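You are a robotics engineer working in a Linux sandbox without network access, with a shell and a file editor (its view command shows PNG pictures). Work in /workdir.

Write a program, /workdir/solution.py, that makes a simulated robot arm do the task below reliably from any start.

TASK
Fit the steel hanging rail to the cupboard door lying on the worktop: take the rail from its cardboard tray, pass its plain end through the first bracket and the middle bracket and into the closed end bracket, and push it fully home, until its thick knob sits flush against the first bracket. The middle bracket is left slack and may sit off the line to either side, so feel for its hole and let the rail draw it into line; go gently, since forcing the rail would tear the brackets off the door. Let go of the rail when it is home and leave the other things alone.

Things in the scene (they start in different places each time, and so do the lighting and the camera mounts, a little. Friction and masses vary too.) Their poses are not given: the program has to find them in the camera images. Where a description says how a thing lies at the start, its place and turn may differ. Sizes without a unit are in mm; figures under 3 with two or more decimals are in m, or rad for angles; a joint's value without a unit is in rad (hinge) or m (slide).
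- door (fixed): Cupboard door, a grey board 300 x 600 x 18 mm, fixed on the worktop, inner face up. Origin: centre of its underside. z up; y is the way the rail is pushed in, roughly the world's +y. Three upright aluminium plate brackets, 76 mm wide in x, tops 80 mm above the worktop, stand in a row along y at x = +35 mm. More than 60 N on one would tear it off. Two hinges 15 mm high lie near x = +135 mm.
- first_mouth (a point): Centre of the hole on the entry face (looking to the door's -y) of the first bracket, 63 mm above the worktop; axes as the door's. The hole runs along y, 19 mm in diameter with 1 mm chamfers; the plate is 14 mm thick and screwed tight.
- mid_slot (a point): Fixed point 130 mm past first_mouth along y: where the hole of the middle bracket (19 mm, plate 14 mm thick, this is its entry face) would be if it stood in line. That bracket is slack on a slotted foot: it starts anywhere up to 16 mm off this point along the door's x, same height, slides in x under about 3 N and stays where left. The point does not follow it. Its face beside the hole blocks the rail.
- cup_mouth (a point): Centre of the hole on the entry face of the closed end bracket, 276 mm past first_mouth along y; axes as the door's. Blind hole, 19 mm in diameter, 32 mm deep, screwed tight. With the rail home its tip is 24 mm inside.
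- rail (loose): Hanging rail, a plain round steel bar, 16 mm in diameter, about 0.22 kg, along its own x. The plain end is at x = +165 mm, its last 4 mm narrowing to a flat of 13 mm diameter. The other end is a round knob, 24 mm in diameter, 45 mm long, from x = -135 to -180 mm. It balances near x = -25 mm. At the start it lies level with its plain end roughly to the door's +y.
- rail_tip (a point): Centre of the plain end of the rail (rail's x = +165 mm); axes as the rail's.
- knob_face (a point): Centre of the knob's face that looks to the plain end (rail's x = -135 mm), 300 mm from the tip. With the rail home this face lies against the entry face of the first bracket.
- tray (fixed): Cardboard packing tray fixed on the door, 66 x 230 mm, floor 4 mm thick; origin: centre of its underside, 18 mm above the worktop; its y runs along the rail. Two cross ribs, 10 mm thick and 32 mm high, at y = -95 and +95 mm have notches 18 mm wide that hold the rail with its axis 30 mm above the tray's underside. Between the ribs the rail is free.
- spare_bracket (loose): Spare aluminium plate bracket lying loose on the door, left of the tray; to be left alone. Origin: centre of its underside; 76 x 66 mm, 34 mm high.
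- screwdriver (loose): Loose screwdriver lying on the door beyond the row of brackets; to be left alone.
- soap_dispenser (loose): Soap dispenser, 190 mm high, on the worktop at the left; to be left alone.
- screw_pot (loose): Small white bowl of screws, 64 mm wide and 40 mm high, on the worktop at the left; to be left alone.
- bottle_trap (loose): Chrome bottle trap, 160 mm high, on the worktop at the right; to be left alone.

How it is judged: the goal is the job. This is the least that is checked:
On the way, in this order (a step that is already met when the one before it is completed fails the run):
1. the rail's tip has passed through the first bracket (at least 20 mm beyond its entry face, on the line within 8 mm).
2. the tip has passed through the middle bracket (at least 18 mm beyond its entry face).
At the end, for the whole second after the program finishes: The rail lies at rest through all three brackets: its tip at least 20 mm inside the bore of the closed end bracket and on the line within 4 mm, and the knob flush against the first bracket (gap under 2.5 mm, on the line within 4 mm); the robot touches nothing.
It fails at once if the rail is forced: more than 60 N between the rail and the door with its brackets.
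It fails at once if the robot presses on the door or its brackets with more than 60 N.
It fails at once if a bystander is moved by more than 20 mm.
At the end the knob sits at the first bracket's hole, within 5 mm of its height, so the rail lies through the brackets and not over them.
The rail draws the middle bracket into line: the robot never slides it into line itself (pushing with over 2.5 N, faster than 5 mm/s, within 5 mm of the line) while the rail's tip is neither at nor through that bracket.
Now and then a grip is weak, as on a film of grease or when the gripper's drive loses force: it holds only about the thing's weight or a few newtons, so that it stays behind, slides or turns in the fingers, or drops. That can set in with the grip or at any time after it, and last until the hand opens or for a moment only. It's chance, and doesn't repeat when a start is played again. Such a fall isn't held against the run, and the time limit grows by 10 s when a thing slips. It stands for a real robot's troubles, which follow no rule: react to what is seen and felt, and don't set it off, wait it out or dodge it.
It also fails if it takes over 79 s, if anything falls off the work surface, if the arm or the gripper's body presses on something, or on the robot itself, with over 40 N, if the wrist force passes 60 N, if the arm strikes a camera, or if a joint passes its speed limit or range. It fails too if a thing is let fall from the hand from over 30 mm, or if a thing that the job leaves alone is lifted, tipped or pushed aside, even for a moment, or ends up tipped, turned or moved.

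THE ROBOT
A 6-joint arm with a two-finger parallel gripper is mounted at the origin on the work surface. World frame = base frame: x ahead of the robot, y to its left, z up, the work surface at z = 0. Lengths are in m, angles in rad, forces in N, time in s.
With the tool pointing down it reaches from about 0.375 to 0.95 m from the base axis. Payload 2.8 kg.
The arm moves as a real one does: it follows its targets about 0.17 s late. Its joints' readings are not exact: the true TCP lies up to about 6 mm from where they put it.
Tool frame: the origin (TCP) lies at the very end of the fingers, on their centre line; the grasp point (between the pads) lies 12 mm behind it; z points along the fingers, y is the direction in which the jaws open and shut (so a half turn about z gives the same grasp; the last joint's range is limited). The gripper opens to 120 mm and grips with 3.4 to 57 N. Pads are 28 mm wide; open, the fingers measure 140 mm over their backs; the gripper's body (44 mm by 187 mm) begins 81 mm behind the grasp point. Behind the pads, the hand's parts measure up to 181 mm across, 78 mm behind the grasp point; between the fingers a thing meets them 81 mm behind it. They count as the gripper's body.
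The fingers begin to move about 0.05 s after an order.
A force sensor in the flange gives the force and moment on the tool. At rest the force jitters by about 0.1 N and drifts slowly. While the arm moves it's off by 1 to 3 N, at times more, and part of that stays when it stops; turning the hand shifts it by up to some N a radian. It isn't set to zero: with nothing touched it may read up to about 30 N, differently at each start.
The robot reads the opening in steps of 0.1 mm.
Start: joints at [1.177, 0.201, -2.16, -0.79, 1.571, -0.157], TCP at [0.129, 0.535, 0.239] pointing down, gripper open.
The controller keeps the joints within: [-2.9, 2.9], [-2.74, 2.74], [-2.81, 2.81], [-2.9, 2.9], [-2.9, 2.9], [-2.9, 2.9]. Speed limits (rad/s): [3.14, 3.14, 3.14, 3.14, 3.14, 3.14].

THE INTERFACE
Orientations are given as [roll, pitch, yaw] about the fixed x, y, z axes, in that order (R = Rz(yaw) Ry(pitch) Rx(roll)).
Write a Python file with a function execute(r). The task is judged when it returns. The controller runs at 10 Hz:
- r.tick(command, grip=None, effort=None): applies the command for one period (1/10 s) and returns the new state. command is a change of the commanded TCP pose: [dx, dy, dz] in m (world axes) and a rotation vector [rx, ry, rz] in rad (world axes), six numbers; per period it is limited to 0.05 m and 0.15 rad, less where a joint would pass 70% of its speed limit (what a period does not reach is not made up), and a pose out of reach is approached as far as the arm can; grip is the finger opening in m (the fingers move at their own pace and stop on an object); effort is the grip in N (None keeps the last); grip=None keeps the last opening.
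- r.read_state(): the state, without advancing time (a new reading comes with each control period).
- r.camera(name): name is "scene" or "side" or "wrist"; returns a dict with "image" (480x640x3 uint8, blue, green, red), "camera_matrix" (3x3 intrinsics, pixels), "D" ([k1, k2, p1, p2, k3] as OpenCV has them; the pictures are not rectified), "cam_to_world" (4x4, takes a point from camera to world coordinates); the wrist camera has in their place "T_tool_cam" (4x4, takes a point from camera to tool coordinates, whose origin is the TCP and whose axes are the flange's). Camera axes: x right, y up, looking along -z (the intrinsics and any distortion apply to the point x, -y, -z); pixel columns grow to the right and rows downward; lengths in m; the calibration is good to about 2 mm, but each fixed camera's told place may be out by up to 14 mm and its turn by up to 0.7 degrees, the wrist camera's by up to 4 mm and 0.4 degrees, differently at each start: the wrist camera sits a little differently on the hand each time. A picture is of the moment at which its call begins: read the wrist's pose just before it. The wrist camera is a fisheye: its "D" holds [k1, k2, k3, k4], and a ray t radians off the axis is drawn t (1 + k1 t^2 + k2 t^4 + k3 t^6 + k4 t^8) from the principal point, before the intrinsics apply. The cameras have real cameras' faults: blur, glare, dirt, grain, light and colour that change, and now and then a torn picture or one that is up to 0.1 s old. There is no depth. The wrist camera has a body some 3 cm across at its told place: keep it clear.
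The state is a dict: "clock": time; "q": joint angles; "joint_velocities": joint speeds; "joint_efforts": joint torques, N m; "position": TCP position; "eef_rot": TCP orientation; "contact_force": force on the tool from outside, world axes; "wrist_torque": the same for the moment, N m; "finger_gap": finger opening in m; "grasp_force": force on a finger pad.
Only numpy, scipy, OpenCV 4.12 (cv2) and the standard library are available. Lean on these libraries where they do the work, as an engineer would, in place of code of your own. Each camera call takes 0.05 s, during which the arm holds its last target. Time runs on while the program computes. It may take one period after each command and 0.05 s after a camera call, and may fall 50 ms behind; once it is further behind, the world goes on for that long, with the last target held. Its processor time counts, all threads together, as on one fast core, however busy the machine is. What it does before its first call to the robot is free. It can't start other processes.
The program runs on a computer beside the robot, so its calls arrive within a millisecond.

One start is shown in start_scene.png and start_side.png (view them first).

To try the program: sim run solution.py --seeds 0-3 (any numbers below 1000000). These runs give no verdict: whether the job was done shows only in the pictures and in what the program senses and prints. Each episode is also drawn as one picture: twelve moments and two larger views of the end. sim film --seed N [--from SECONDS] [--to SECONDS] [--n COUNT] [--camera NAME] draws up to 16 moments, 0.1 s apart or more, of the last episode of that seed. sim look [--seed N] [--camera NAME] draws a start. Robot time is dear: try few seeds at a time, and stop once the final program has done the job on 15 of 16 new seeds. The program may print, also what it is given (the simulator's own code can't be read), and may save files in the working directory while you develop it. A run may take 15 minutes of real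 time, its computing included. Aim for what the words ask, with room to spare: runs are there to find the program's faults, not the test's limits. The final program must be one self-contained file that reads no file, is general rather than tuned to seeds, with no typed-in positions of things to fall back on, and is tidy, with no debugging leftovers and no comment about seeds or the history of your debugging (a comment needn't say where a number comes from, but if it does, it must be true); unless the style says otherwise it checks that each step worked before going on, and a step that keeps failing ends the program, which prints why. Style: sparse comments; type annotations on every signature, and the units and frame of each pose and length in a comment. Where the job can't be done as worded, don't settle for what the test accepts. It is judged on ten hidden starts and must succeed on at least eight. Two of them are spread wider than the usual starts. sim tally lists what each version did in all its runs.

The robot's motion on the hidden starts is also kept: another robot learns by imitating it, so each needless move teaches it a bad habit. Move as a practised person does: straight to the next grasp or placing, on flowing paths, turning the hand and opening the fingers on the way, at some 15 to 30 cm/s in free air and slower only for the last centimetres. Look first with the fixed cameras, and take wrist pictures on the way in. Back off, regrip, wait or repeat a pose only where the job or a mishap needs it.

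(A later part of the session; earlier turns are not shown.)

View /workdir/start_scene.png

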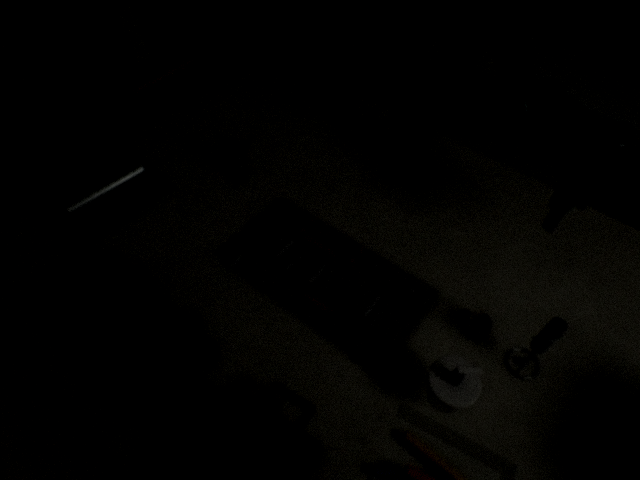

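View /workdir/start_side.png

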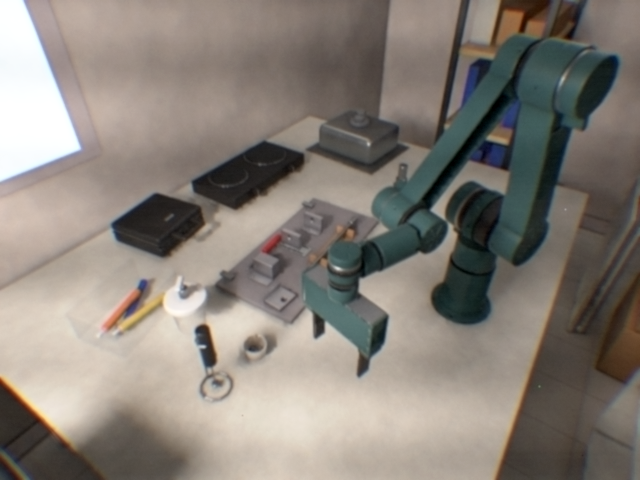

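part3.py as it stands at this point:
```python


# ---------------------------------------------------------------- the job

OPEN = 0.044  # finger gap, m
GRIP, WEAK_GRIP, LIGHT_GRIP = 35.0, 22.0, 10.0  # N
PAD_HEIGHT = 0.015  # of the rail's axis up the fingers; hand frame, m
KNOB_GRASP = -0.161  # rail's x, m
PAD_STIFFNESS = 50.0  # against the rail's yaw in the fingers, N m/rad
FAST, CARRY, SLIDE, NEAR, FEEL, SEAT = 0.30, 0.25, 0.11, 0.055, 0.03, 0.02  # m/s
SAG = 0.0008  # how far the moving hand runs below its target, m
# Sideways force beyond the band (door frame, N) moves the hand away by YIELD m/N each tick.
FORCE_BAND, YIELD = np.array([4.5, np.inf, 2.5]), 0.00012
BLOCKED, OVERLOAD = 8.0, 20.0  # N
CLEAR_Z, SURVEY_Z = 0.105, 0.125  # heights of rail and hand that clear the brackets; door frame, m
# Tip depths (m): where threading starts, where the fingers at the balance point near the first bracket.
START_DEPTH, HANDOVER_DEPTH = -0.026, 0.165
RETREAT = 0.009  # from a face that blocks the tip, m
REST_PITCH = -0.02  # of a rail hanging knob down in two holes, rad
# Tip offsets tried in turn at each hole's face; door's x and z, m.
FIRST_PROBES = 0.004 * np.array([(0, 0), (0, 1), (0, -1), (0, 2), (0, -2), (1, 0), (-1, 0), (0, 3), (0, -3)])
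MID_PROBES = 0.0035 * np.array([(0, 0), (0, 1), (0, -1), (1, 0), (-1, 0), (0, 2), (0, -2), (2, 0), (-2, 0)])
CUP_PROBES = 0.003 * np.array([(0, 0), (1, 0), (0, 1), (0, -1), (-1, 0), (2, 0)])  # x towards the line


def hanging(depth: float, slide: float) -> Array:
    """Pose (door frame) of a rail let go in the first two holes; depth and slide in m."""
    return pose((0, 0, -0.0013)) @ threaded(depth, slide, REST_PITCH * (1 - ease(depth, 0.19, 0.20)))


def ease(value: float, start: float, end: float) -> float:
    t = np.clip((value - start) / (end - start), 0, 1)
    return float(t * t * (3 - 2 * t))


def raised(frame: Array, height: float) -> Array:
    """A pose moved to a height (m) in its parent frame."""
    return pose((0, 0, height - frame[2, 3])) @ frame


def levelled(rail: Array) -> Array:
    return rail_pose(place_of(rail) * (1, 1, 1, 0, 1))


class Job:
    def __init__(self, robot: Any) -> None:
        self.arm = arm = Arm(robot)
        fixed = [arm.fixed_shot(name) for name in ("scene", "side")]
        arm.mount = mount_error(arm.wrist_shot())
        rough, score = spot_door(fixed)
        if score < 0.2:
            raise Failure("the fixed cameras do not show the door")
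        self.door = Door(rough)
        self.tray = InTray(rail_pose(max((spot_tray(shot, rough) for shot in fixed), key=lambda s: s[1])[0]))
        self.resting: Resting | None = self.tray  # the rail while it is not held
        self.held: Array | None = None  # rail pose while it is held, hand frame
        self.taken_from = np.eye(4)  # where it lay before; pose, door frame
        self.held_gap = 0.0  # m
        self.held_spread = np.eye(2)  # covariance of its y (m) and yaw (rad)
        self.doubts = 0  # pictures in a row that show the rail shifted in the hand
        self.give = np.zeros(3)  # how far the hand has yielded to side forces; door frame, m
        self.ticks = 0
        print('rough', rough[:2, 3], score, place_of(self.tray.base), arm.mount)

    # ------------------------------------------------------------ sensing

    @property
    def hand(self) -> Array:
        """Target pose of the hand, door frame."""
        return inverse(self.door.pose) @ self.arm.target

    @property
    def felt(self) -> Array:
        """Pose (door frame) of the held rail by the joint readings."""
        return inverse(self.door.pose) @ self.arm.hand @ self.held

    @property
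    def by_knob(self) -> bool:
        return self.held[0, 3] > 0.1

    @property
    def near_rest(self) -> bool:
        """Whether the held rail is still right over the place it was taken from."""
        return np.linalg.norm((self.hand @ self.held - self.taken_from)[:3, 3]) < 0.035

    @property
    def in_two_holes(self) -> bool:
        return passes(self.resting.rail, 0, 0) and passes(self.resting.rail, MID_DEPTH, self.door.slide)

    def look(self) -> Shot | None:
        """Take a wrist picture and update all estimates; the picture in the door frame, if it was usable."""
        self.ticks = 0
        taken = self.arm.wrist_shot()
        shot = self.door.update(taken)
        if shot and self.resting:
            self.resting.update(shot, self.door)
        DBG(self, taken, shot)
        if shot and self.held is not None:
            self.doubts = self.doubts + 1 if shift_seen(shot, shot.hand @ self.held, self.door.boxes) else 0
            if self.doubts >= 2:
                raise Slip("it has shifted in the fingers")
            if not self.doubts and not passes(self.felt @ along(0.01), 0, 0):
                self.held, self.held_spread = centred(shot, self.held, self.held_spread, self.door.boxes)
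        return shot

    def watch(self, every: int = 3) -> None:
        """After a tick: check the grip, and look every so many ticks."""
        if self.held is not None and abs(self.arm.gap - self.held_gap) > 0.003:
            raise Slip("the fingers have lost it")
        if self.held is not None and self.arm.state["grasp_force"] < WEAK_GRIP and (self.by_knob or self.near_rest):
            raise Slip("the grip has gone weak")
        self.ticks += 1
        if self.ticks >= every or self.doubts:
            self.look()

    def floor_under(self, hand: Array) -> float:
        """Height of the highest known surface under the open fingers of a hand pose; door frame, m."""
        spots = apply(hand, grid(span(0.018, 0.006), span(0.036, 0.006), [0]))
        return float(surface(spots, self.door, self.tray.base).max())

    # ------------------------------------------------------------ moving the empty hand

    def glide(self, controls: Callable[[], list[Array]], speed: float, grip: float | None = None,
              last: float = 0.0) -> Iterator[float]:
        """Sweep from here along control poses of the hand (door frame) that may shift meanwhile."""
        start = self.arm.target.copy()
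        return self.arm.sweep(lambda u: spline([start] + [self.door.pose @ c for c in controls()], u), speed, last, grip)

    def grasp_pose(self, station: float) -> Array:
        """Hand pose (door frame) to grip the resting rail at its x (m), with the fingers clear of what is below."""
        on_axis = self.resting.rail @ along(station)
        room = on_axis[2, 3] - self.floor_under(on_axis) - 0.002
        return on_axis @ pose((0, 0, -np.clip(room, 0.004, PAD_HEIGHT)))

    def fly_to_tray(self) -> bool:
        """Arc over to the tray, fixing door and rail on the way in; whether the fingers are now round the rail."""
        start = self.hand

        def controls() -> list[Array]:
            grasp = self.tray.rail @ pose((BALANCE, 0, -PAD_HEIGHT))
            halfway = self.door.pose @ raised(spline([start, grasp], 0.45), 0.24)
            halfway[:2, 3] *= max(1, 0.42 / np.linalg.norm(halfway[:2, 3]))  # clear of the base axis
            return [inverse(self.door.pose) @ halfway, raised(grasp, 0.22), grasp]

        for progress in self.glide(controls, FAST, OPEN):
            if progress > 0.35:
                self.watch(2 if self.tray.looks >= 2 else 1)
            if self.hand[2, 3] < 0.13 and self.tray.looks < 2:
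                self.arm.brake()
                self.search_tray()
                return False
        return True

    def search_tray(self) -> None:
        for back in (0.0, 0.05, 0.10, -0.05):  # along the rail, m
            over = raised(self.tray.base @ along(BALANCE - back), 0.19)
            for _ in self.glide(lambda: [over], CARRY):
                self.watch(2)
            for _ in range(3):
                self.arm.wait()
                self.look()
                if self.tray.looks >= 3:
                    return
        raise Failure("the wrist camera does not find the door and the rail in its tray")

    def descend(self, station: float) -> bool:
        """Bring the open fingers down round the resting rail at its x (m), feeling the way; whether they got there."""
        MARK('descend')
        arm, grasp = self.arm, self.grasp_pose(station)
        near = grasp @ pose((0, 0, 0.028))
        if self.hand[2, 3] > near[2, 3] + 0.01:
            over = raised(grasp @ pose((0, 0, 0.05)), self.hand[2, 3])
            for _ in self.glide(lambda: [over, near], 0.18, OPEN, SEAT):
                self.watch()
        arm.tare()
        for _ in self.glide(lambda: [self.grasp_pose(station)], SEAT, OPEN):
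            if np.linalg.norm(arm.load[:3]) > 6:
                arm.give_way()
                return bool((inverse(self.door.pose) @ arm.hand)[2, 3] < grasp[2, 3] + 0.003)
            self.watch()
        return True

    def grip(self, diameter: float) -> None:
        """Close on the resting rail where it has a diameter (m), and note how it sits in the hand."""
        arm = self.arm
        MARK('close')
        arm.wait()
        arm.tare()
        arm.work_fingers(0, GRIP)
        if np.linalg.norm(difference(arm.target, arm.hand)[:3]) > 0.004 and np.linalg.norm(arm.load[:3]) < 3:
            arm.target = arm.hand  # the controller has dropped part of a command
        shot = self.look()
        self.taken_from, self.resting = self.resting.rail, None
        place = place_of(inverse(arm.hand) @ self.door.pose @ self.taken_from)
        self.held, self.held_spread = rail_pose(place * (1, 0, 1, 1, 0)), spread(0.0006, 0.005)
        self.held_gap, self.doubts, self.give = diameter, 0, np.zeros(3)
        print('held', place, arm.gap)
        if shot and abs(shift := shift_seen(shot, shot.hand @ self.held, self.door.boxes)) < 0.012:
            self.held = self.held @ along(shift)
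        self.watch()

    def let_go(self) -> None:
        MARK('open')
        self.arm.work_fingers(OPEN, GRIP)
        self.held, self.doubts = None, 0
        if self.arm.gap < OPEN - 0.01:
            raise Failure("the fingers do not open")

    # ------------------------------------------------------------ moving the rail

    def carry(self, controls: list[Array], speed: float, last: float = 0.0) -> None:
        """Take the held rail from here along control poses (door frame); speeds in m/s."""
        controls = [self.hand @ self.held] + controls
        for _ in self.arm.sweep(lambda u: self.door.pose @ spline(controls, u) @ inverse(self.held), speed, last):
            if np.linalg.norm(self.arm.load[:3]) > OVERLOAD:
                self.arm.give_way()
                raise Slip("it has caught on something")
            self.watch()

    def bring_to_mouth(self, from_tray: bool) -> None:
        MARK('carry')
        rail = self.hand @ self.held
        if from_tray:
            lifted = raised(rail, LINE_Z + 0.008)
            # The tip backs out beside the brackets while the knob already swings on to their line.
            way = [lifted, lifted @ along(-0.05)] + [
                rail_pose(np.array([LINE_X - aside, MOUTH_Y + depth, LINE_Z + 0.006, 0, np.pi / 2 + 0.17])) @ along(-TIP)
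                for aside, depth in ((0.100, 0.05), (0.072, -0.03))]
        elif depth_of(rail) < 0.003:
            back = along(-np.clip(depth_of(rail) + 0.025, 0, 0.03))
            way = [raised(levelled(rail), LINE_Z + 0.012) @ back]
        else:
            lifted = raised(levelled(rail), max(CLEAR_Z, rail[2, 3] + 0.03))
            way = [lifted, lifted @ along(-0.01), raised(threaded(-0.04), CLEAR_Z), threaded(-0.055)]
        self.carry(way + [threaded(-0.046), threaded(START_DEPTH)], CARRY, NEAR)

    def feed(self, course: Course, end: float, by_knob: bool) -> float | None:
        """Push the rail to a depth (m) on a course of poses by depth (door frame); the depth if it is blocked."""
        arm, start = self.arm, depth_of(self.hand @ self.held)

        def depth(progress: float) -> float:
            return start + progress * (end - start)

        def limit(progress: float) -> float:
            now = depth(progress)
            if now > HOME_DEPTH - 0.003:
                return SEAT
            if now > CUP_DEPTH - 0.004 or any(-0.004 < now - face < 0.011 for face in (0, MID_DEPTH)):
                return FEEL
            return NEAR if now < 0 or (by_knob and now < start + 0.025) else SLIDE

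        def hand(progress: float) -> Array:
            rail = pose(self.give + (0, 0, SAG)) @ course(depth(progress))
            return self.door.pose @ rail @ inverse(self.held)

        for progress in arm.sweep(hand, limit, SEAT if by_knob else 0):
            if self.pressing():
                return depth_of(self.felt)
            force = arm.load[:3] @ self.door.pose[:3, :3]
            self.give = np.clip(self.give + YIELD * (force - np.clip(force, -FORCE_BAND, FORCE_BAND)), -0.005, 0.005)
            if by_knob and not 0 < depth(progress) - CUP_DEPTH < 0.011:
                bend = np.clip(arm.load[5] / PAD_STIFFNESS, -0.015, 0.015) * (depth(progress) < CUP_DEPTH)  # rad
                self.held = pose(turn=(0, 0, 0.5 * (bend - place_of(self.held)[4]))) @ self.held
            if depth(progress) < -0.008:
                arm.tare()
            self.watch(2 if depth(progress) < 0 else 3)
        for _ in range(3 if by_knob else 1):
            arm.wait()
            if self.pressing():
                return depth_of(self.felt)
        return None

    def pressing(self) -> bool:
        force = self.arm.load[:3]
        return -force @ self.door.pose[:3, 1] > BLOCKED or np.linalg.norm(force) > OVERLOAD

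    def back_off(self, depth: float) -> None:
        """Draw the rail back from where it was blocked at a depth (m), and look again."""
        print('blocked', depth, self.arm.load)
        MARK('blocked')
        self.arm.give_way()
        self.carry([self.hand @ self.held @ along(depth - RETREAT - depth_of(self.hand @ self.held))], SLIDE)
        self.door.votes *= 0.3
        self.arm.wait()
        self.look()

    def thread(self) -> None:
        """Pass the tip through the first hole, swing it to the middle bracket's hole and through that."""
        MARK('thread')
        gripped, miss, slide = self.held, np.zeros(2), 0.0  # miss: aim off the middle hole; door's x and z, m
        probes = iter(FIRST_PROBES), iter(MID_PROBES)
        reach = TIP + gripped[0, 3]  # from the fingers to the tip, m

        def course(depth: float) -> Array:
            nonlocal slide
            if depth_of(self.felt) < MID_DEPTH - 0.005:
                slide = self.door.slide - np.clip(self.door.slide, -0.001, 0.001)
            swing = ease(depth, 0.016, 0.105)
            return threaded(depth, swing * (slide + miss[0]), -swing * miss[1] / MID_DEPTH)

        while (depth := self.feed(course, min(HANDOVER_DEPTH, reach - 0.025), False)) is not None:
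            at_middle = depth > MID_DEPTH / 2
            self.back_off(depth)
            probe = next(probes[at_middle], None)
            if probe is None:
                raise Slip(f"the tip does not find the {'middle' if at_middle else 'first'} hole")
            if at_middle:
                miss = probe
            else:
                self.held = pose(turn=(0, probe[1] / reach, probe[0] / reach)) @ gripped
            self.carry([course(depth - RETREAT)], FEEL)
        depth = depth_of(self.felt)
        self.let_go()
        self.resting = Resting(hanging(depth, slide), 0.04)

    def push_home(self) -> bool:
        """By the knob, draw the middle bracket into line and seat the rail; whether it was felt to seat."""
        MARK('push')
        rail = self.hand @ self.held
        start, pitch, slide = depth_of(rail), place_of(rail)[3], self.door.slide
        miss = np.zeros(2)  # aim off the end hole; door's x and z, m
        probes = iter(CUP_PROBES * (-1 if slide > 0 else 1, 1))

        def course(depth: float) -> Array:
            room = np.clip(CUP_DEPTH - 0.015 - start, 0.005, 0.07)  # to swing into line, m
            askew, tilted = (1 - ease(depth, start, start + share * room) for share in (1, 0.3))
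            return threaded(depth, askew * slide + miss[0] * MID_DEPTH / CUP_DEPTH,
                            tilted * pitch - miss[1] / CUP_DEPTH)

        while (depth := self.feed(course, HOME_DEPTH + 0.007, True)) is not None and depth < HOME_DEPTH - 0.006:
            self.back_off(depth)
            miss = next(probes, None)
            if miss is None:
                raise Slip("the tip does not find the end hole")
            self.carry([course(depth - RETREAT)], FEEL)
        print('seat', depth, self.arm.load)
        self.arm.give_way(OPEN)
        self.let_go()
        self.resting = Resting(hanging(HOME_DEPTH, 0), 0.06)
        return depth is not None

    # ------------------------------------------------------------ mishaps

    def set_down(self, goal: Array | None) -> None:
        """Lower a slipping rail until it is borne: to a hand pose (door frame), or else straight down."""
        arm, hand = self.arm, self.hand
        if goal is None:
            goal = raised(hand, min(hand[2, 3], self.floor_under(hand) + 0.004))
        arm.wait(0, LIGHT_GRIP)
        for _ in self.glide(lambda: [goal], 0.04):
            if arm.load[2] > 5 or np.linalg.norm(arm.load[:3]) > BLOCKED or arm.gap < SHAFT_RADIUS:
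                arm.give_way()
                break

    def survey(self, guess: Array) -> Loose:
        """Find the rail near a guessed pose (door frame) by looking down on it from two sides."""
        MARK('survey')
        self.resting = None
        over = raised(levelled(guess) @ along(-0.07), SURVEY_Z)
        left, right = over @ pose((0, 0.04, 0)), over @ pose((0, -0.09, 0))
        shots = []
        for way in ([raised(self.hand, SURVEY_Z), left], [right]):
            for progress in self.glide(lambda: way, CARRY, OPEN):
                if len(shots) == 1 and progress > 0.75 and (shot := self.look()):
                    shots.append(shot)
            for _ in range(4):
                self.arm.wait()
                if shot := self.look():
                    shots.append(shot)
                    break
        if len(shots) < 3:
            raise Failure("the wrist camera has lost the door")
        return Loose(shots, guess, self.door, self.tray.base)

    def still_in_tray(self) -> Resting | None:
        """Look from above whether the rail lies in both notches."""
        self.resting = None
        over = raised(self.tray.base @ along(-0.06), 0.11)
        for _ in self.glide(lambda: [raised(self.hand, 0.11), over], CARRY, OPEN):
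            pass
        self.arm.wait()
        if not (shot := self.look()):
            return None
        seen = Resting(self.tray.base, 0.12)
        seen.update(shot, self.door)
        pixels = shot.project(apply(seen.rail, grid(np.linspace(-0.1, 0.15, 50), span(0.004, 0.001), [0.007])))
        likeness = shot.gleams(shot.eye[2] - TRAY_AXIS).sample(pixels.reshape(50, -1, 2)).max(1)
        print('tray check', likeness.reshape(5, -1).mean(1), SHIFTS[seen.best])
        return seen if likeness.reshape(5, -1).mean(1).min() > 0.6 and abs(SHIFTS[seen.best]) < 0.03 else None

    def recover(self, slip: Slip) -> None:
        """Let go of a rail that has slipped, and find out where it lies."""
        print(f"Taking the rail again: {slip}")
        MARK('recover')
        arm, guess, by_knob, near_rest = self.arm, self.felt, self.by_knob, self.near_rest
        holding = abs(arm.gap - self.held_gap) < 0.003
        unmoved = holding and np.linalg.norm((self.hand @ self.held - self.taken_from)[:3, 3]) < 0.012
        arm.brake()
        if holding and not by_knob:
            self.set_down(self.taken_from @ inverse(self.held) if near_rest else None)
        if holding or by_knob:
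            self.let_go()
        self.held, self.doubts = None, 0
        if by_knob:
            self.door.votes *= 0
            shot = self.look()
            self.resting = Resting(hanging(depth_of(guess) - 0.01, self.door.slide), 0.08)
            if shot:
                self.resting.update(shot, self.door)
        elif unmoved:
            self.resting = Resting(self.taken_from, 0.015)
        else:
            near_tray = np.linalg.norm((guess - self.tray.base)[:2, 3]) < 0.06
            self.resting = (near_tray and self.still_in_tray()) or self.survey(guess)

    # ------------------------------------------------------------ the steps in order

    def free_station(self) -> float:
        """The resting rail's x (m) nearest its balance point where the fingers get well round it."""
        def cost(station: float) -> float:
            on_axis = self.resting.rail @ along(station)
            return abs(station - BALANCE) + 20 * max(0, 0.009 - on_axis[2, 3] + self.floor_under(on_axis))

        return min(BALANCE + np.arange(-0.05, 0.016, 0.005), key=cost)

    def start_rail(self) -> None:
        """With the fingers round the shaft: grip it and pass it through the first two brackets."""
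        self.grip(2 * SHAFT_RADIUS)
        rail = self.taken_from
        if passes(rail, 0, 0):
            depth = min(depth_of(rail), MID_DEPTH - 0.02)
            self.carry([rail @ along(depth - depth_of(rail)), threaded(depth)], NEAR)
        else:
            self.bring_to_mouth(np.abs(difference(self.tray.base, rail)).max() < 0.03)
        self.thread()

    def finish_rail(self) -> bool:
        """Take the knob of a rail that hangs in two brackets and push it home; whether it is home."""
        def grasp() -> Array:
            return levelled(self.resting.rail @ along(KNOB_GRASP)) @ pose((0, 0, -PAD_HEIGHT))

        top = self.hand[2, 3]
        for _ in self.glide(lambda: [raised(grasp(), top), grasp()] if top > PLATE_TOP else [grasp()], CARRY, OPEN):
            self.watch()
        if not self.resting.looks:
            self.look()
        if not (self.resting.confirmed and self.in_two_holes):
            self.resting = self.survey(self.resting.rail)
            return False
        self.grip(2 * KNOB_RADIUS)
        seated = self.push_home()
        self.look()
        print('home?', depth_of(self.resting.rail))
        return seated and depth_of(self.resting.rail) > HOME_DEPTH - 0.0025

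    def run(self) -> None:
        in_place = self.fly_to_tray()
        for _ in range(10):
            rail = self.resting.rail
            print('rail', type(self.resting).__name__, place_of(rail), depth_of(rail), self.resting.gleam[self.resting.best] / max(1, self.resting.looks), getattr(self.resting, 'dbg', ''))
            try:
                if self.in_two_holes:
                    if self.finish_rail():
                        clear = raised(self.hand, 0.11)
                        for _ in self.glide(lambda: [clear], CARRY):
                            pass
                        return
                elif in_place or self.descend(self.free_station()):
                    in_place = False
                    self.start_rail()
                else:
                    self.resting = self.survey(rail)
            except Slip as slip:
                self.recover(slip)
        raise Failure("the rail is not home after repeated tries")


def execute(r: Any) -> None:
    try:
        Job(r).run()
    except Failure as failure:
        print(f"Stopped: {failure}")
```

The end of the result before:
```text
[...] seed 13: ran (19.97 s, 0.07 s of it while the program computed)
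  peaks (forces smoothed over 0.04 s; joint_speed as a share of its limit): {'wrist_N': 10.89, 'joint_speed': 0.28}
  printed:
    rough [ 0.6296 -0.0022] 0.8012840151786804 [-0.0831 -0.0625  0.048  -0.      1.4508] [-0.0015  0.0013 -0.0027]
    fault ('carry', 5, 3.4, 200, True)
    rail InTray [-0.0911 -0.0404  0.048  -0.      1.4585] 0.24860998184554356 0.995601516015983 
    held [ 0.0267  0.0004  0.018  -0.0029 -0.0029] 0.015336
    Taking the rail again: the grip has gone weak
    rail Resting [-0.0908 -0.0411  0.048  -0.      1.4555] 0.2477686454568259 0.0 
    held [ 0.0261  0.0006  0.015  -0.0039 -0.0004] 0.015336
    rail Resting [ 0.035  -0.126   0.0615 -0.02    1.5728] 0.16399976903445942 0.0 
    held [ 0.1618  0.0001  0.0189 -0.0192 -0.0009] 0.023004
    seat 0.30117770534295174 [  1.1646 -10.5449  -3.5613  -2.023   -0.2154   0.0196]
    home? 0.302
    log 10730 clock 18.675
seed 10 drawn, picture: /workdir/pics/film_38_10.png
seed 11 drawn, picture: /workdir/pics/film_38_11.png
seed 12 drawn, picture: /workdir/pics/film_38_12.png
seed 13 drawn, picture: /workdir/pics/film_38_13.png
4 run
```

```bash
cd /workdir; export OMP_NUM_THREADS=1; python3 show.py 10730 3.3 7.5 | cut -c1-200 | grep -v look; python3 show.py 10557 12.5 19 | cut -c1-200 | grep -v look
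```

View /workdir/pics/film_38_12.png

```text
3.42 tip [-139.3  271.3  133.6] hand [-161.9  107.8  133.2] tgt [-146.3   84.9  112.3] pitch [-2.4 -0.1] F [-0.5  1.1 -0.2] M [ 1.0  1.4 16.4] gap 44.0 0.0
3.58 tip [-130.1  254.0  117.5] hand [-151.9   90.4  117.1] tgt [-141.4   73.0   90.9] pitch [-2.2  0.1] F [-0.1  0.8  0.4] M [ 1.2  0.3 19.2] gap 44.0 0.0
3.67 tip [-124.5  243.5  103.8] hand [-145.6   79.9  103.6] tgt [-137.0   63.1   66.4] pitch [-1.0  0.1] F [ 0.6 -0.8  1.6] M [-5.0 -4.5 19.4] gap 44.0 0.0
3.83 tip [-120.9  231.3   74.3] hand [-141.4   67.6   73.8] tgt [-133.2   60.2   41.7] pitch [-3.1 -0.3] F [-1.1 -0.3  0.5] M [-3.7  3.7 18.6] gap 44.0 0.0
3.92 tip [-116.2  226.4   57.2] hand [-136.2   62.6   56.9] tgt [-131.2   58.7   20.1] pitch [-1.7 -0.2] F [-0.6 -1.1  2.3] M [-8.8 -7.5 19.4] gap 44.0 0.0
4.08 tip [-115.0  224.0   28.1] hand [-134.7   60.2   27.4] tgt [-129.8   58.5    2.1] pitch [-4.2 -0.8] F [-1.5 -0.6 -0.7] M [-4.3  1.7 19.1] gap 44.0 0.0
4.17 tip [-112.3  222.9   14.5] hand [-131.7   59.0   14.0] tgt [-129.4   58.8  -11.9] pitch [-2.9 -0.5] F [0.8 0.1 0.1] M [-5.3 -7.3 19.0] gap 44.0 0.0
4.33 tip [-112.9  222.6   -5.9] hand [-132.0   58.7   -6.5] tgt [-129.0   58.9  -22.1] pitch [-3.7 -0.6] F [ 0.2 -0.2  0.7] M [-3.6  0.6 19.7] gap 44.0 0.0
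4.42 tip [-110.8  221.5  -14.4] hand [-129.8   57.6  -14.6] tgt [-128.9   59.6  -28.1] pitch [-1.6 -0.3] F [ 0.9 -1.6  2.5] M [-6.6 -9.0 21.7] gap 44.0 0.0
4.58 tip [-111.6  221.5  -24.7] hand [-130.6   57.6  -24.9] tgt [-128.9   59.8  -30.0] pitch [-1.1 -0.0] F [ 0.3 -0.6  1.4] M [-5.2 -4.7 20.4] gap 44.0 0.0
== close
4.67 tip [-110.7  221.1  -27.9] hand [-129.7   57.2  -27.9] tgt [-128.9   59.8  -30.0] pitch [-0.5 -0.0] F [-0.3 -0.0  0.8] M [-3.3 -7.2 17.1] gap 44.0 0.0
4.78 tip [-110.7  221.4  -29.6] hand [-129.5   57.5  -29.6] tgt [-128.9   59.8  -30.0] pitch [-0.3 -0.0] F [-0.3 -0.4  0.4] M [-2.6 -6.2 18.1] gap 37.8 0.0
4.88 tip [-110.6  222.1  -30.0] hand [-129.2   58.2  -30.0] tgt [-128.9   59.8  -30.0] pitch [ 0.1 -0.0] F [-0.6  0.0  1.3] M [-5.1  1.2 21.6] gap 15.3 35.1
4.97 tip [-110.5  222.3  -30.1] hand [-129.0   58.4  -30.0] tgt [-128.9   59.8  -30.0] pitch [ 1.0 -0.0] F [-0.6 -1.2  2.0] M [-19.4   6.4  20.5] gap 15.3 35.0
== carry
5.12 tip [-109.7  221.6  -33.5] hand [-128.2   57.7  -33.0] tgt [-128.4   58.6  -30.5] pitch [2.9 1.9] F [ 0.1 -1.4  2.0] M [-21.8  -2.1  20.7] gap 15.6 14.7
== recover
5.22 tip [-109.7  221.8  -33.5] hand [-128.1   57.8  -33.0] tgt [-128.4   58.6  -30.5] pitch [2.9 1.9] F [ 0.0 -1.3  1.6] M [-21.0  -3.6  22.1] gap 15.8 10.0
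5.33 tip [-109.7  221.8  -33.5] hand [-128.1   57.9  -33.0] tgt [-128.7   57.8  -31.9] pitch [2.9 2.5] F [ 0.0 -1.3  1.9] M [-22.0  -1.5  21.0] gap 15.8 10.0
5.42 tip [-109.6  221.8  -33.5] hand [-128.1   57.9  -33.0] tgt [-128.9   57.3  -32.9] pitch [2.9 2.9] F [-0.3 -1.4  1.9] M [-23.4  -1.6  20.7] gap 15.8 10.0
== open
5.53 tip [-109.6  222.2  -33.5] hand [-128.2   58.2  -33.1] tgt [-128.9   57.3  -32.9] pitch [2.0 2.9] F [-0.0 -0.5  1.1] M [-7.5 -5.2 18.8] gap 21.6 0.0
5.62 tip [-109.5  222.1  -33.4] hand [-128.1   58.1  -33.1] tgt [-128.9   57.3  -32.9] pitch [2.0 2.9] F [ 0.1 -0.7  1.4] M [-4.4 -7.2 19.7] gap 40.2 0.0
== descend
5.72 tip [-109.6  222.0  -33.6] hand [-128.3   58.1  -33.2] tgt [-128.8   58.2  -31.4] pitch [2.5 1.4] F [ 0.6 -0.2  1.0] M [-3.1 -6.2 21.8] gap 43.6 0.0
5.83 tip [-110.2  222.3  -33.9] hand [-129.0   58.4  -33.6] tgt [-128.7   59.0  -30.0] pitch [ 1.8 -0.0] F [0.6 0.1 0.6] M [-1.7 -5.0 21.6] gap 43.9 0.0
== close
5.97 tip [-109.2  221.8  -31.3] hand [-128.1   57.8  -30.8] tgt [-128.7   58.9  -29.8] pitch [3.3 0.9] F [-0.6  0.5  1.2] M [-2.4 -6.9 18.1] gap 44.0 0.0
6.08 tip [-109.0  221.7  -30.8] hand [-128.0   57.8  -30.2] tgt [-128.7   58.9  -29.8] pitch [3.3 0.9] F [-0.2  0.3  0.7] M [-1.1 -6.7 19.2] gap 37.8 0.0
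6.17 tip [-109.3  221.7  -30.6] hand [-128.1   57.8  -30.1] tgt [-128.7   58.9  -29.8] pitch [3.4 0.9] F [-0.7  0.7  1.0] M [-2.1  2.4 37.1] gap 15.3 35.1
6.28 tip [-109.2  221.7  -30.6] hand [-128.1   57.8  -30.0] tgt [-128.7   58.9  -29.8] pitch [3.3 0.9] F [-0.9  0.7  1.1] M [-5.6  3.0 26.2] gap 15.3 35.0
== carry
6.42 tip [-109.3  221.8  -30.4] hand [-128.2   57.9  -29.8] tgt [-128.8   58.8  -27.1] pitch [3.2 1.6] F [-0.4 -0.1 -0.2] M [-14.9   1.1  25.3] gap 15.3 35.0
6.53 tip [-109.5  222.4  -29.0] hand [-128.5   58.5  -28.7] tgt [-129.0   57.4  -20.0] pitch [1.2 1.6] F [ 1.5  0.2 -2.4] M [ 0.1 -8.0 21.1] gap 15.3 35.0
6.67 tip [-106.2  248.0   -6.3] hand [-128.2   58.1  -21.5] tgt [-129.7   52.2  -12.2] pitch [2.3 2.0] F [ 0.3 -0.3 -2.6] M [  1.2 -12.6  19.8] gap 15.3 35.0
6.78 tip [-107.4  245.4   -1.2] hand [-129.2   55.5  -16.5] tgt [-130.8   42.8   -7.8] pitch [1.7 1.8] F [ 0.2  0.1 -2.8] M [ 7.3 -3.6 18.9] gap 15.3 35.0
6.88 tip [-108.0  237.7    4.4] hand [-129.7   47.8  -10.8] tgt [-132.0   29.8   -7.0] pitch [2.1 1.7] F [ 0.1  0.9 -1.2] M [ 1.5 -9.7 20.1] gap 15.3 35.0
7.03 tip [-112.3  224.1    6.4] hand [-134.1   34.2   -8.9] tgt [-130.1   14.6   -6.8] pitch [1.5 2.4] F [ 1.4 -0.7 -0.7] M [ 1.6 -4.7 23.2] gap 15.3 35.0
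7.12 tip [-113.6  212.8    6.9] hand [-133.8   22.8   -8.6] tgt [-125.0   -4.6   -7.1] pitch [0.9 2.4] F [-1.0  0.9 -1.8] M [ 3.0  3.9 22.6] gap 15.3 35.0
7.22 tip [-111.0  195.7   10.1] hand [-127.6    5.3   -4.8] tgt [-117.5  -26.2   -7.4] pitch [3.6 2.5] F [-0.6  1.4 -0.5] M [ 1.1 -3.8 20.9] gap 15.3 35.0
7.38 tip [-109.2  170.1   10.8] hand [-119.4  -20.8   -3.9] tgt [-108.7  -47.3   -7.4] pitch [4.7 2.8] F [-0.2 -1.5  0.2] M [-3.8 -3.4 25.7] gap 15.3 35.0
7.47 tip [-109.4  154.5   10.0] hand [-113.8  -36.7   -5.0] tgt [-99.6 -68.2  -7.8] pitch [3.5 3.0] F [-0.5 -0.3  0.5] M [-2.4 -2.6 32.0] gap 15.3 35.0
== push
12.62 tip [  0.3   3.9 -20.4] hand [   9.5 -160.9  -20.6] tgt [   9.7 -158.8  -19.2] pitch [-1.0  0.7] F [-0.2 -0.7  0.0] M [23.6 -1.5 14.6] gap 23.0 35.0
12.72 tip [  0.3   3.9 -20.4] hand [   9.4 -160.9  -20.6] tgt [   9.4 -153.7  -17.8] pitch [-1.0  5.9] F [-0.1 -0.6  0.1] M [25.8 -4.1 14.2] gap 23.0 35.0
12.88 tip [ -7.9 167.7   0.6] hand [   9.8 -158.8  -20.5] tgt [   8.7 -148.7  -16.5] pitch [ 3.3 12.9] F [-0.4 -3.0 -0.2] M [-4.1 -5.8 10.3] gap 23.7 35.0
12.97 tip [ -8.4 172.5  -0.6] hand [   8.9 -154.1  -20.4] tgt [   7.8 -143.7  -15.5] pitch [ 7.1 18.3] F [-0.1 -2.7  0.3] M [ -5.9 -12.6  10.3] gap 23.7 35.0
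13.07 tip [ -9.5 179.4  -0.8] hand [   7.4 -147.3  -19.4] tgt [   6.7 -138.6  -15.2] pitch [10.9 19.3] F [ 0.5 -0.4 -1.5] M [  6.8 -14.2   7.3] gap 23.6 35.0
13.22 tip [ -8.5 186.7  -0.0] hand [   6.8 -140.1  -16.9] tgt [   5.3 -132.4  -15.2] pitch [16.2 19.1] F [ 0.2 -1.8 -0.6] M [  3.7 -21.8   7.1] gap 23.7 35.0
13.32 tip [ -7.5 191.3  -0.1] hand [   5.8 -135.7  -16.4] tgt [   3.3 -122.6  -15.1] pitch [18.2 19.2] F [ 0.5 -2.8 -2.0] M [ -0.9 -17.0  10.9] gap 23.7 35.0
13.43 tip [ -5.8 199.2   0.1] hand [   4.3 -127.9  -15.9] tgt [   1.5 -112.3  -15.1] pitch [18.9 19.2] F [ 0.3 -2.9 -1.1] M [ -5.1 -19.7  17.9] gap 23.7 35.0
13.57 tip [ -3.4 211.8   0.6] hand [   2.7 -115.4  -15.1] tgt [   0.2 -101.6  -15.2] pitch [19.8 19.1] F [ 2.8 -3.2 -1.1] M [-23.3 -55.8  16.9] gap 23.7 35.0
13.68 tip [ -1.5 219.7   0.4] hand [   1.4 -107.5  -15.2] tgt [ -0.1 -90.7 -15.1] pitch [20.0 19.1] F [ 1.5 -3.5 -1.3] M [-28.8 -56.3  16.1] gap 23.7 35.0
13.78 tip [ -0.4 230.1   0.4] hand [  0.7 -97.2 -15.3] tgt [ -0.1 -79.7 -15.1] pitch [19.8 19.2] F [ 2.3 -4.0 -1.5] M [-24.9 -56.7  15.3] gap 23.7 35.0
13.93 tip [ -0.5 244.5   0.2] hand [  0.2 -82.8 -15.5] tgt [ -0.2 -68.7 -15.2] pitch [19.8 19.2] F [ 2.7 -2.9 -0.9] M [-25.5 -65.2  16.0] gap 23.7 35.0
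14.03 tip [  0.0 252.6   0.2] hand [  0.1 -74.7 -15.5] tgt [ -0.1 -59.5 -15.2] pitch [19.9 19.2] F [ 2.0 -3.3 -2.2] M [-22.3 -57.8  17.1] gap 23.9 35.0
14.12 tip [ -0.2 262.0   0.2] hand [  0.0 -65.3 -15.6] tgt [ -0.1 -54.3 -15.1] pitch [19.6 19.2] F [ 1.9 -3.1 -0.4] M [-17.7 -54.2  16.7] gap 23.9 35.0
14.28 tip [ -0.5 271.0   0.2] hand [ -0.1 -56.3 -15.5] tgt [ -0.1 -51.2 -15.1] pitch [19.7 19.3] F [ 1.5 -1.7 -0.4] M [-15.2 -50.4  16.5] gap 23.9 35.0
14.38 tip [ -0.1 273.8   0.1] hand [ -0.0 -53.5 -15.5] tgt [ -0.1 -48.3 -15.1] pitch [19.9 19.3] F [ 0.8 -2.5 -0.2] M [-18.4 -49.4  17.7] gap 23.9 35.0
14.47 tip [  0.1 276.6  -0.0] hand [ -0.1 -50.7 -15.5] tgt [ -0.0 -45.3 -15.1] pitch [20.3 19.3] F [ 2.5 -2.5 -1.0] M [-27.0 -53.0  15.7] gap 23.9 35.0
14.62 tip [  0.6 278.8  -1.8] hand [ -0.2 -48.6 -15.5] tgt [ -0.1 -41.8 -15.1] pitch [25.7 19.5] F [ 1.7 -7.4 -1.6] M [-120.0  -46.9   11.6] gap 23.9 35.0
14.72 tip [  0.8 280.8  -1.9] hand [ -0.2 -46.6 -15.6] tgt [ -0.1 -39.0 -15.1] pitch [25.9 19.4] F [ 1.0 -7.7 -0.3] M [-121.8  -39.4   11.4] gap 23.9 35.0
14.82 tip [  0.7 283.4  -2.0] hand [ -0.2 -44.0 -15.6] tgt [ -0.0 -36.1 -15.1] pitch [26.0 19.4] F [ 0.8 -7.4 -1.6] M [-122.5  -31.5   14.5] gap 23.7 35.0
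14.97 tip [  0.8 287.3  -2.2] hand [ -0.3 -40.1 -15.8] tgt [ -0.1 -33.1 -15.1] pitch [26.2 19.4] F [ 0.5 -7.9 -0.9] M [-119.4  -21.4   13.0] gap 23.7 35.0
== recover
== open
15.12 tip [  0.4 291.9  -0.7] hand [ -0.5 -35.4 -16.0] tgt [ -0.1 -32.9 -15.1] pitch [20.9 19.3] F [ 0.5 -5.5 -1.0] M [-23.6 -10.4   5.2] gap 29.1 0.2
15.22 tip [ -1.0 293.9  -0.8] hand [ -1.2 -33.4 -16.6] tgt [ -0.1 -32.9 -15.1] pitch [19.5 19.3] F [-0.6 -2.2 -0.6] M [-5.9 -7.9  6.0] gap 42.0 0.0
15.38 tip [ -1.0 131.9 -19.7] hand [ -1.1 -33.1 -16.6] tgt [  0.3 -35.0 -15.3] pitch [18.7 16.5] F [-0.9 -1.3 -0.4] M [ 6.9 -8.8  5.9] gap 43.9 0.0
15.47 tip [ -2.0 132.4 -19.3] hand [ -1.0 -32.5 -16.5] tgt [  1.4 -41.5 -15.8] pitch [17.4  8.6] F [-0.2 -0.8 -0.9] M [13.2 -9.3  8.1] gap 44.0 0.0
15.57 tip [ -4.5 130.2 -18.5] hand [ -0.9 -34.8 -16.6] tgt [  2.2 -46.8 -16.2] pitch [11.8  2.2] F [ 0.1 -0.8 -0.7] M [14.6 -9.0  7.7] gap 44.0 0.0
15.72 tip [ -4.8 121.1 -16.5] hand [  1.0 -43.8 -15.6] tgt [  2.5 -48.6 -16.3] pitch [5.3 0.0] F [-1.1 -1.3 -0.1] M [ 6.9 -9.5  9.5] gap 44.0 0.0
== close
15.82 tip [ -4.1 118.0 -15.1] hand [  2.8 -46.9 -14.6] tgt [  2.5 -48.6 -16.3] pitch [2.9 0.0] F [ 0.5 -1.1 -0.9] M [ 9.2 -9.3  9.1] gap 44.0 0.0
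15.93 tip [ -3.8 116.6 -14.5] hand [  3.4 -48.3 -14.2] tgt [  2.5 -48.6 -16.3] pitch [1.9 0.0] F [-0.2 -1.5 -0.8] M [10.5 -9.0  7.0] gap 37.8 0.0
16.02 tip [ -4.0 116.1 -14.4] hand [  3.5 -48.7 -14.1] tgt [  2.5 -48.6 -16.3] pitch [1.6 0.0] F [-2.8 -1.3  1.1] M [15.3 28.9 13.2] gap 23.0 35.0
16.12 tip [ -4.0 116.1 -14.6] hand [  3.7 -48.8 -14.4] tgt [  2.5 -48.6 -16.3] pitch [1.4 0.0] F [-3.6 -0.8  4.0] M [23.3 46.0 24.8] gap 23.0 35.0
== push
16.27 tip [ -4.1 116.2 -14.8] hand [  3.7 -48.6 -14.6] tgt [  2.1 -47.4 -14.5] pitch [0.9 1.2] F [-5.3 -1.1  5.6] M [27.5 78.5 31.6] gap 23.0 35.0
16.38 tip [ -3.9 116.2 -14.8] hand [  3.6 -48.6 -14.7] tgt [  1.5 -46.5 -13.3] pitch [0.7 1.4] F [-4.7 -1.2  6.4] M [30.0 72.0 35.2] gap 23.0 35.0
16.52 tip [ -8.2 277.2  -2.0] hand [  3.1 -48.6 -15.1] tgt [  0.9 -45.8 -12.5] pitch [0.7 1.4] F [-6.2 -1.1  7.5] M [ 24.8 110.9  41.4] gap 23.0 35.1
16.62 tip [ -5.9 277.3  -2.1] hand [  2.9 -48.6 -15.2] tgt [  0.2 -44.9 -11.6] pitch [0.8 1.4] F [-6.9 -1.1  8.0] M [ 21.5 121.4  63.3] gap 23.0 35.2
16.73 tip [ -3.1 277.4  -1.7] hand [  2.6 -48.6 -14.8] tgt [ -0.3 -43.3 -10.8] pitch [0.9 1.4] F [-6.1 -0.7  4.1] M [ 11.8 107.3  82.1] gap 23.0 35.3
16.88 tip [  0.2 277.6  -1.5] hand [  1.2 -48.5 -14.4] tgt [ -0.5 -40.4 -10.3] pitch [1.2 1.5] F [-3.2 -2.0 -0.1] M [-7.7 50.3 63.7] gap 23.0 35.2
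16.98 tip [  0.8 278.1  -2.2] hand [  0.4 -48.0 -13.1] tgt [ -0.6 -37.5  -9.9] pitch [7.7 1.5] F [-2.1 -9.3 -1.5] M [-135.2   31.7   61.8] gap 23.0 35.1
== blocked
17.07 tip [  0.8 284.2   1.3] hand [  0.5 -41.8 -12.3] tgt [  0.4 -48.0 -13.1] pitch [-0.7  1.5] F [-2.2  2.3 -1.4] M [25.7 26.7 20.7] gap 23.0 35.0
17.18 tip [  0.7 282.5   0.7] hand [  0.4 -43.6 -12.4] tgt [  0.4 -50.2 -13.1] pitch [0.9 1.5] F [-2.9 -1.9 -1.5] M [-0.8 24.7 20.2] gap 23.0 35.0
17.27 tip [ -0.3 280.5   0.9] hand [  0.5 -45.5 -12.3] tgt [  0.4 -55.1 -13.1] pitch [0.6 1.5] F [-1.9 -0.4 -1.7] M [-0.1  5.6 11.8] gap 23.0 35.0
17.43 tip [ -0.1 273.8   1.3] hand [  0.4 -52.2 -12.0] tgt [  0.4 -56.9 -13.1] pitch [0.2 1.5] F [-0.1 -1.5 -1.6] M [-0.9  9.1 21.6] gap 23.0 35.0
17.52 tip [  0.0 271.2   1.4] hand [  0.4 -54.8 -11.9] tgt [  0.4 -56.9 -13.1] pitch [0.3 1.5] F [-0.9 -0.2 -2.4] M [-4.2  8.1 22.0] gap 23.0 35.0
17.68 tip [ -0.3 269.8   0.3] hand [ -0.1 -56.2 -13.2] tgt [  0.9 -57.0 -13.1] pitch [-0.6  1.2] F [-1.6 -0.9 -2.1] M [ 3.9  2.1 18.0] gap 23.0 35.0
17.77 tip [ -1.6 269.6  -0.1] hand [ -0.2 -56.4 -13.7] tgt [  1.5 -56.9 -13.0] pitch [-0.9  0.9] F [-0.1 -0.5 -1.6] M [ 6.3 -9.9  7.8] gap 23.0 35.0
17.88 tip [ -3.7 269.5  -0.1] hand [  0.2 -56.5 -13.8] tgt [  2.0 -56.9 -13.0] pitch [-1.2  0.6] F [ 1.2 -0.3 -0.8] M [  9.5 -35.1  -4.5] gap 23.0 35.0
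18.02 tip [ -6.2 269.0  -0.3] hand [  1.6 -56.9 -13.7] tgt [  2.6 -56.9 -13.1] pitch [-0.1  0.3] F [ 0.9 -0.6 -0.9] M [ 11.8 -37.0 -18.4] gap 23.0 35.0
18.12 tip [ -7.7 268.8   0.1] hand [  2.7 -57.1 -13.2] tgt [  2.9 -56.8 -13.0] pitch [-0.0  0.1] F [ 1.1 -0.6 -1.8] M [ 13.6 -48.8 -28.6] gap 23.0 35.1
18.23 tip [ -9.0 268.6   0.5] hand [  3.5 -57.2 -12.8] tgt [  2.5 -54.2 -11.6] pitch [0.3 0.1] F [ 1.8 -1.0 -2.0] M [ 15.9 -53.7 -41.3] gap 23.0 35.1
18.38 tip [ -7.9 268.6   0.5] hand [  3.5 -57.2 -12.8] tgt [  2.2 -51.2 -10.7] pitch [ 0.2 -0.0] F [ 2.0 -0.7 -1.6] M [ 14.2 -60.3 -47.3] gap 23.0 35.1
18.48 tip [ -8.6 268.8  -0.5] hand [  3.0 -57.1 -13.2] tgt [  1.9 -48.3 -10.2] pitch [1.8 0.2] F [ 2.5 -2.7 -1.7] M [-13.5 -72.5 -53.6] gap 23.0 35.2
18.57 tip [-10.4 272.4  -0.0] hand [  2.8 -53.4 -13.1] tgt [  1.2 -47.1  -9.8] pitch [0.9 1.4] F [ 1.5 -2.1 -2.6] M [  5.2 -69.6 -52.6] gap 23.0 35.2
18.73 tip [ -8.3 276.5   1.7] hand [  3.1 -49.4 -10.9] tgt [  0.5 -46.2  -9.7] pitch [2.3 1.4] F [ 1.2 -1.7 -2.7] M [ -8.0 -43.8 -25.3] gap 23.0 35.0
18.82 tip [ -7.3 277.7   1.4] hand [  1.6 -48.3 -10.7] tgt [ -0.1 -45.4  -9.6] pitch [3.7 1.4] F [ 1.2 -3.2 -2.7] M [-43.1 -45.6 -21.1] gap 23.0 35.0
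18.93 tip [ -5.2 277.8   0.8] hand [  0.5 -48.3 -10.6] tgt [ -0.7 -44.2  -9.5] pitch [6.2 1.4] F [ 2.1 -5.7 -4.4] M [-94.4 -78.4  -3.6] gap 23.0 35.0
```

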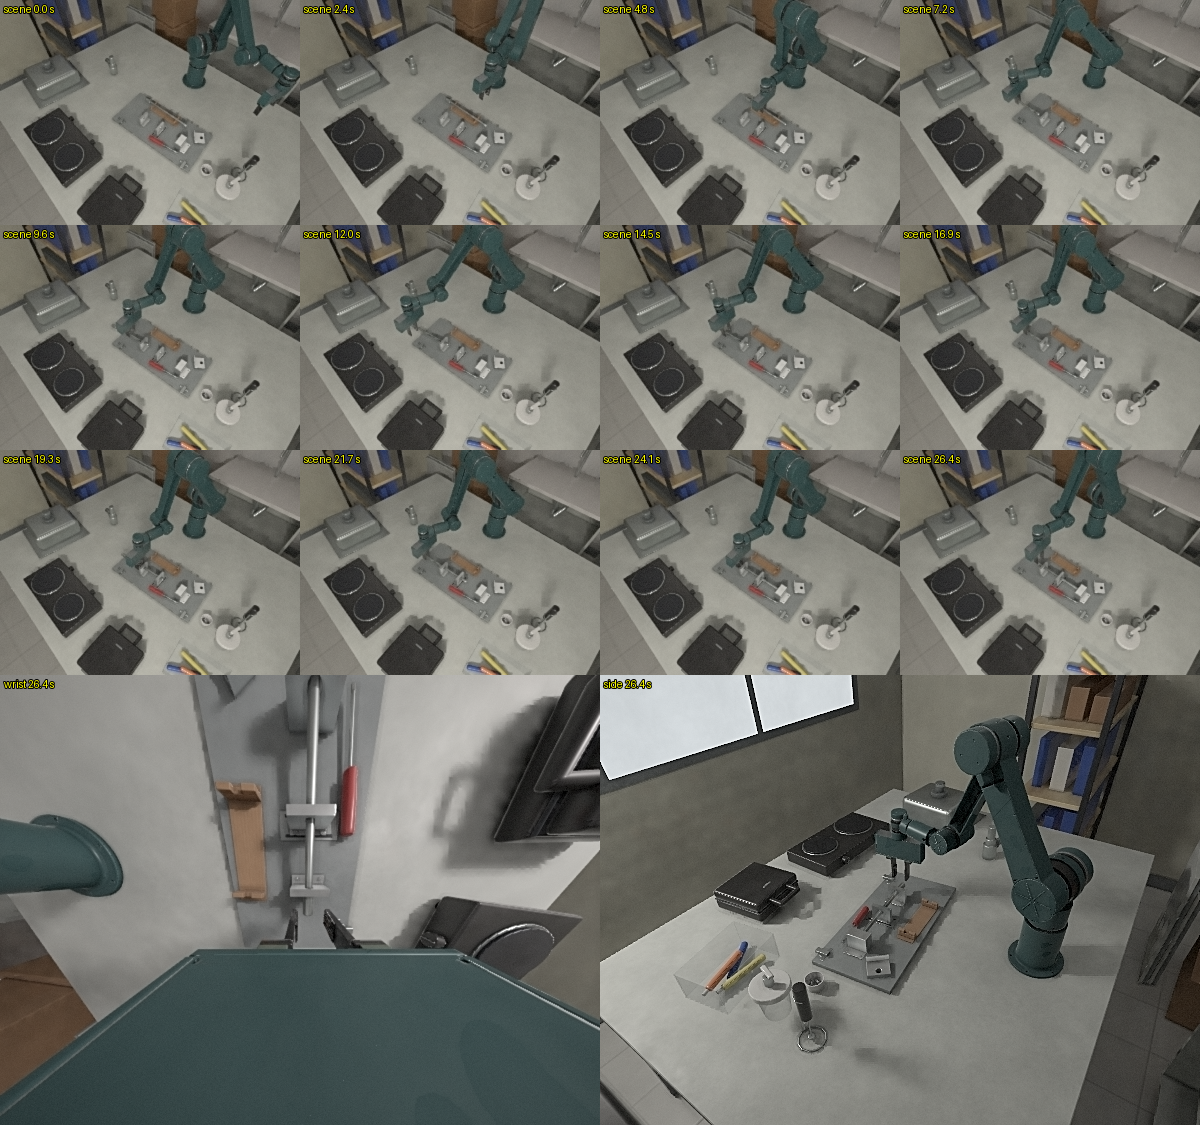

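```bash
cd /workdir; export OMP_NUM_THREADS=1; python3 show.py 10730 4.3 6.7 | cut -c1-200 | grep look
python3 - <<'E'
s=open('part3.py').read()
s=s.replace("""        probes = iter(CUP_PROBES * (-1 if slide > 0 else 1, 1))

        def course(depth: float) -> Array:
            room = np.clip(CUP_DEPTH - 0.015 - start, 0.005, 0.07)  # to swing into line, m
""","""        probes = iter(CUP_PROBES * (-1 if slide > 0 else 1, 1))
        if start > CUP_DEPTH - 0.04:  # no room to swing into line on the way
            if start < CUP_DEPTH + 0.005:
                self.carry([rail @ along(min(0, CUP_DEPTH - 0.01 - start)), threaded(min(start, CUP_DEPTH - 0.012))],
                           FEEL)
            pitch = slide = 0.0

        def course(depth: float) -> Array:
            room = np.clip(CUP_DEPTH - 0.015 - start, 0.025, 0.07)  # to swing into line, m
""")
s=s.replace("""    return pose((0, 0, -0.0013)) @ threaded(depth, slide, REST_PITCH * (1 - ease(depth, 0.19, 0.20)))""","""    pitch = REST_PITCH * (1 - ease(depth, 0.19, 0.20))
    return pose((0, 0, -0.0013)) @ threaded(depth, slide * (depth < CUP_DEPTH + 0.005), pitch)""")
open('part3.py','w').write(s)
E
```

```text
      look True [67.6 83.9 -0.3] [ 676.7 -137.5   58.3] [-5.8  3.9 51.2] slide -1.25 rest (array([ -91.1,  -39.8,   48.0,   -0.0, 1458.5]), 5, 1.0)
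      look True [71.8 83.1  4.7] [ 677.2 -137.5   57.4] [-5.7  3.0 50.9] slide -1.25 rest (array([ -91.1,  -40.4,   48.0,   -0.0, 1458.5]), 6, 1.0)
      look True [75.6 81.4  0.7] [ 676.6 -136.4   60.2] [-3.7  3.8 50.9] slide -1.25 rest (array([ -90.8,  -41.1,   48.0,   -0.0, 1455.5]), 7, 1.0)
      look True [75.2 82.2  0.5] [ 676.7 -136.2   59.8] [-2.7  4.1 50.9] slide -1.25 rest (array([ -90.8,  -41.1,   48.0,   -0.0, 1455.5]), 1, 1.0)
      look True [75.2 83.6 -0.0] [ 676.8 -136.2   59.6] [-2.0  4.5 51.0] slide -1.25 rest (array([ -90.8,  -41.1,   48.0,   -0.0, 1455.5]), 2, 1.0)
      look True [73.2 83.7  0.9] [ 676.9 -136.1   59.4] [-1.3  5.0 51.3] slide -1.5 rest None
```

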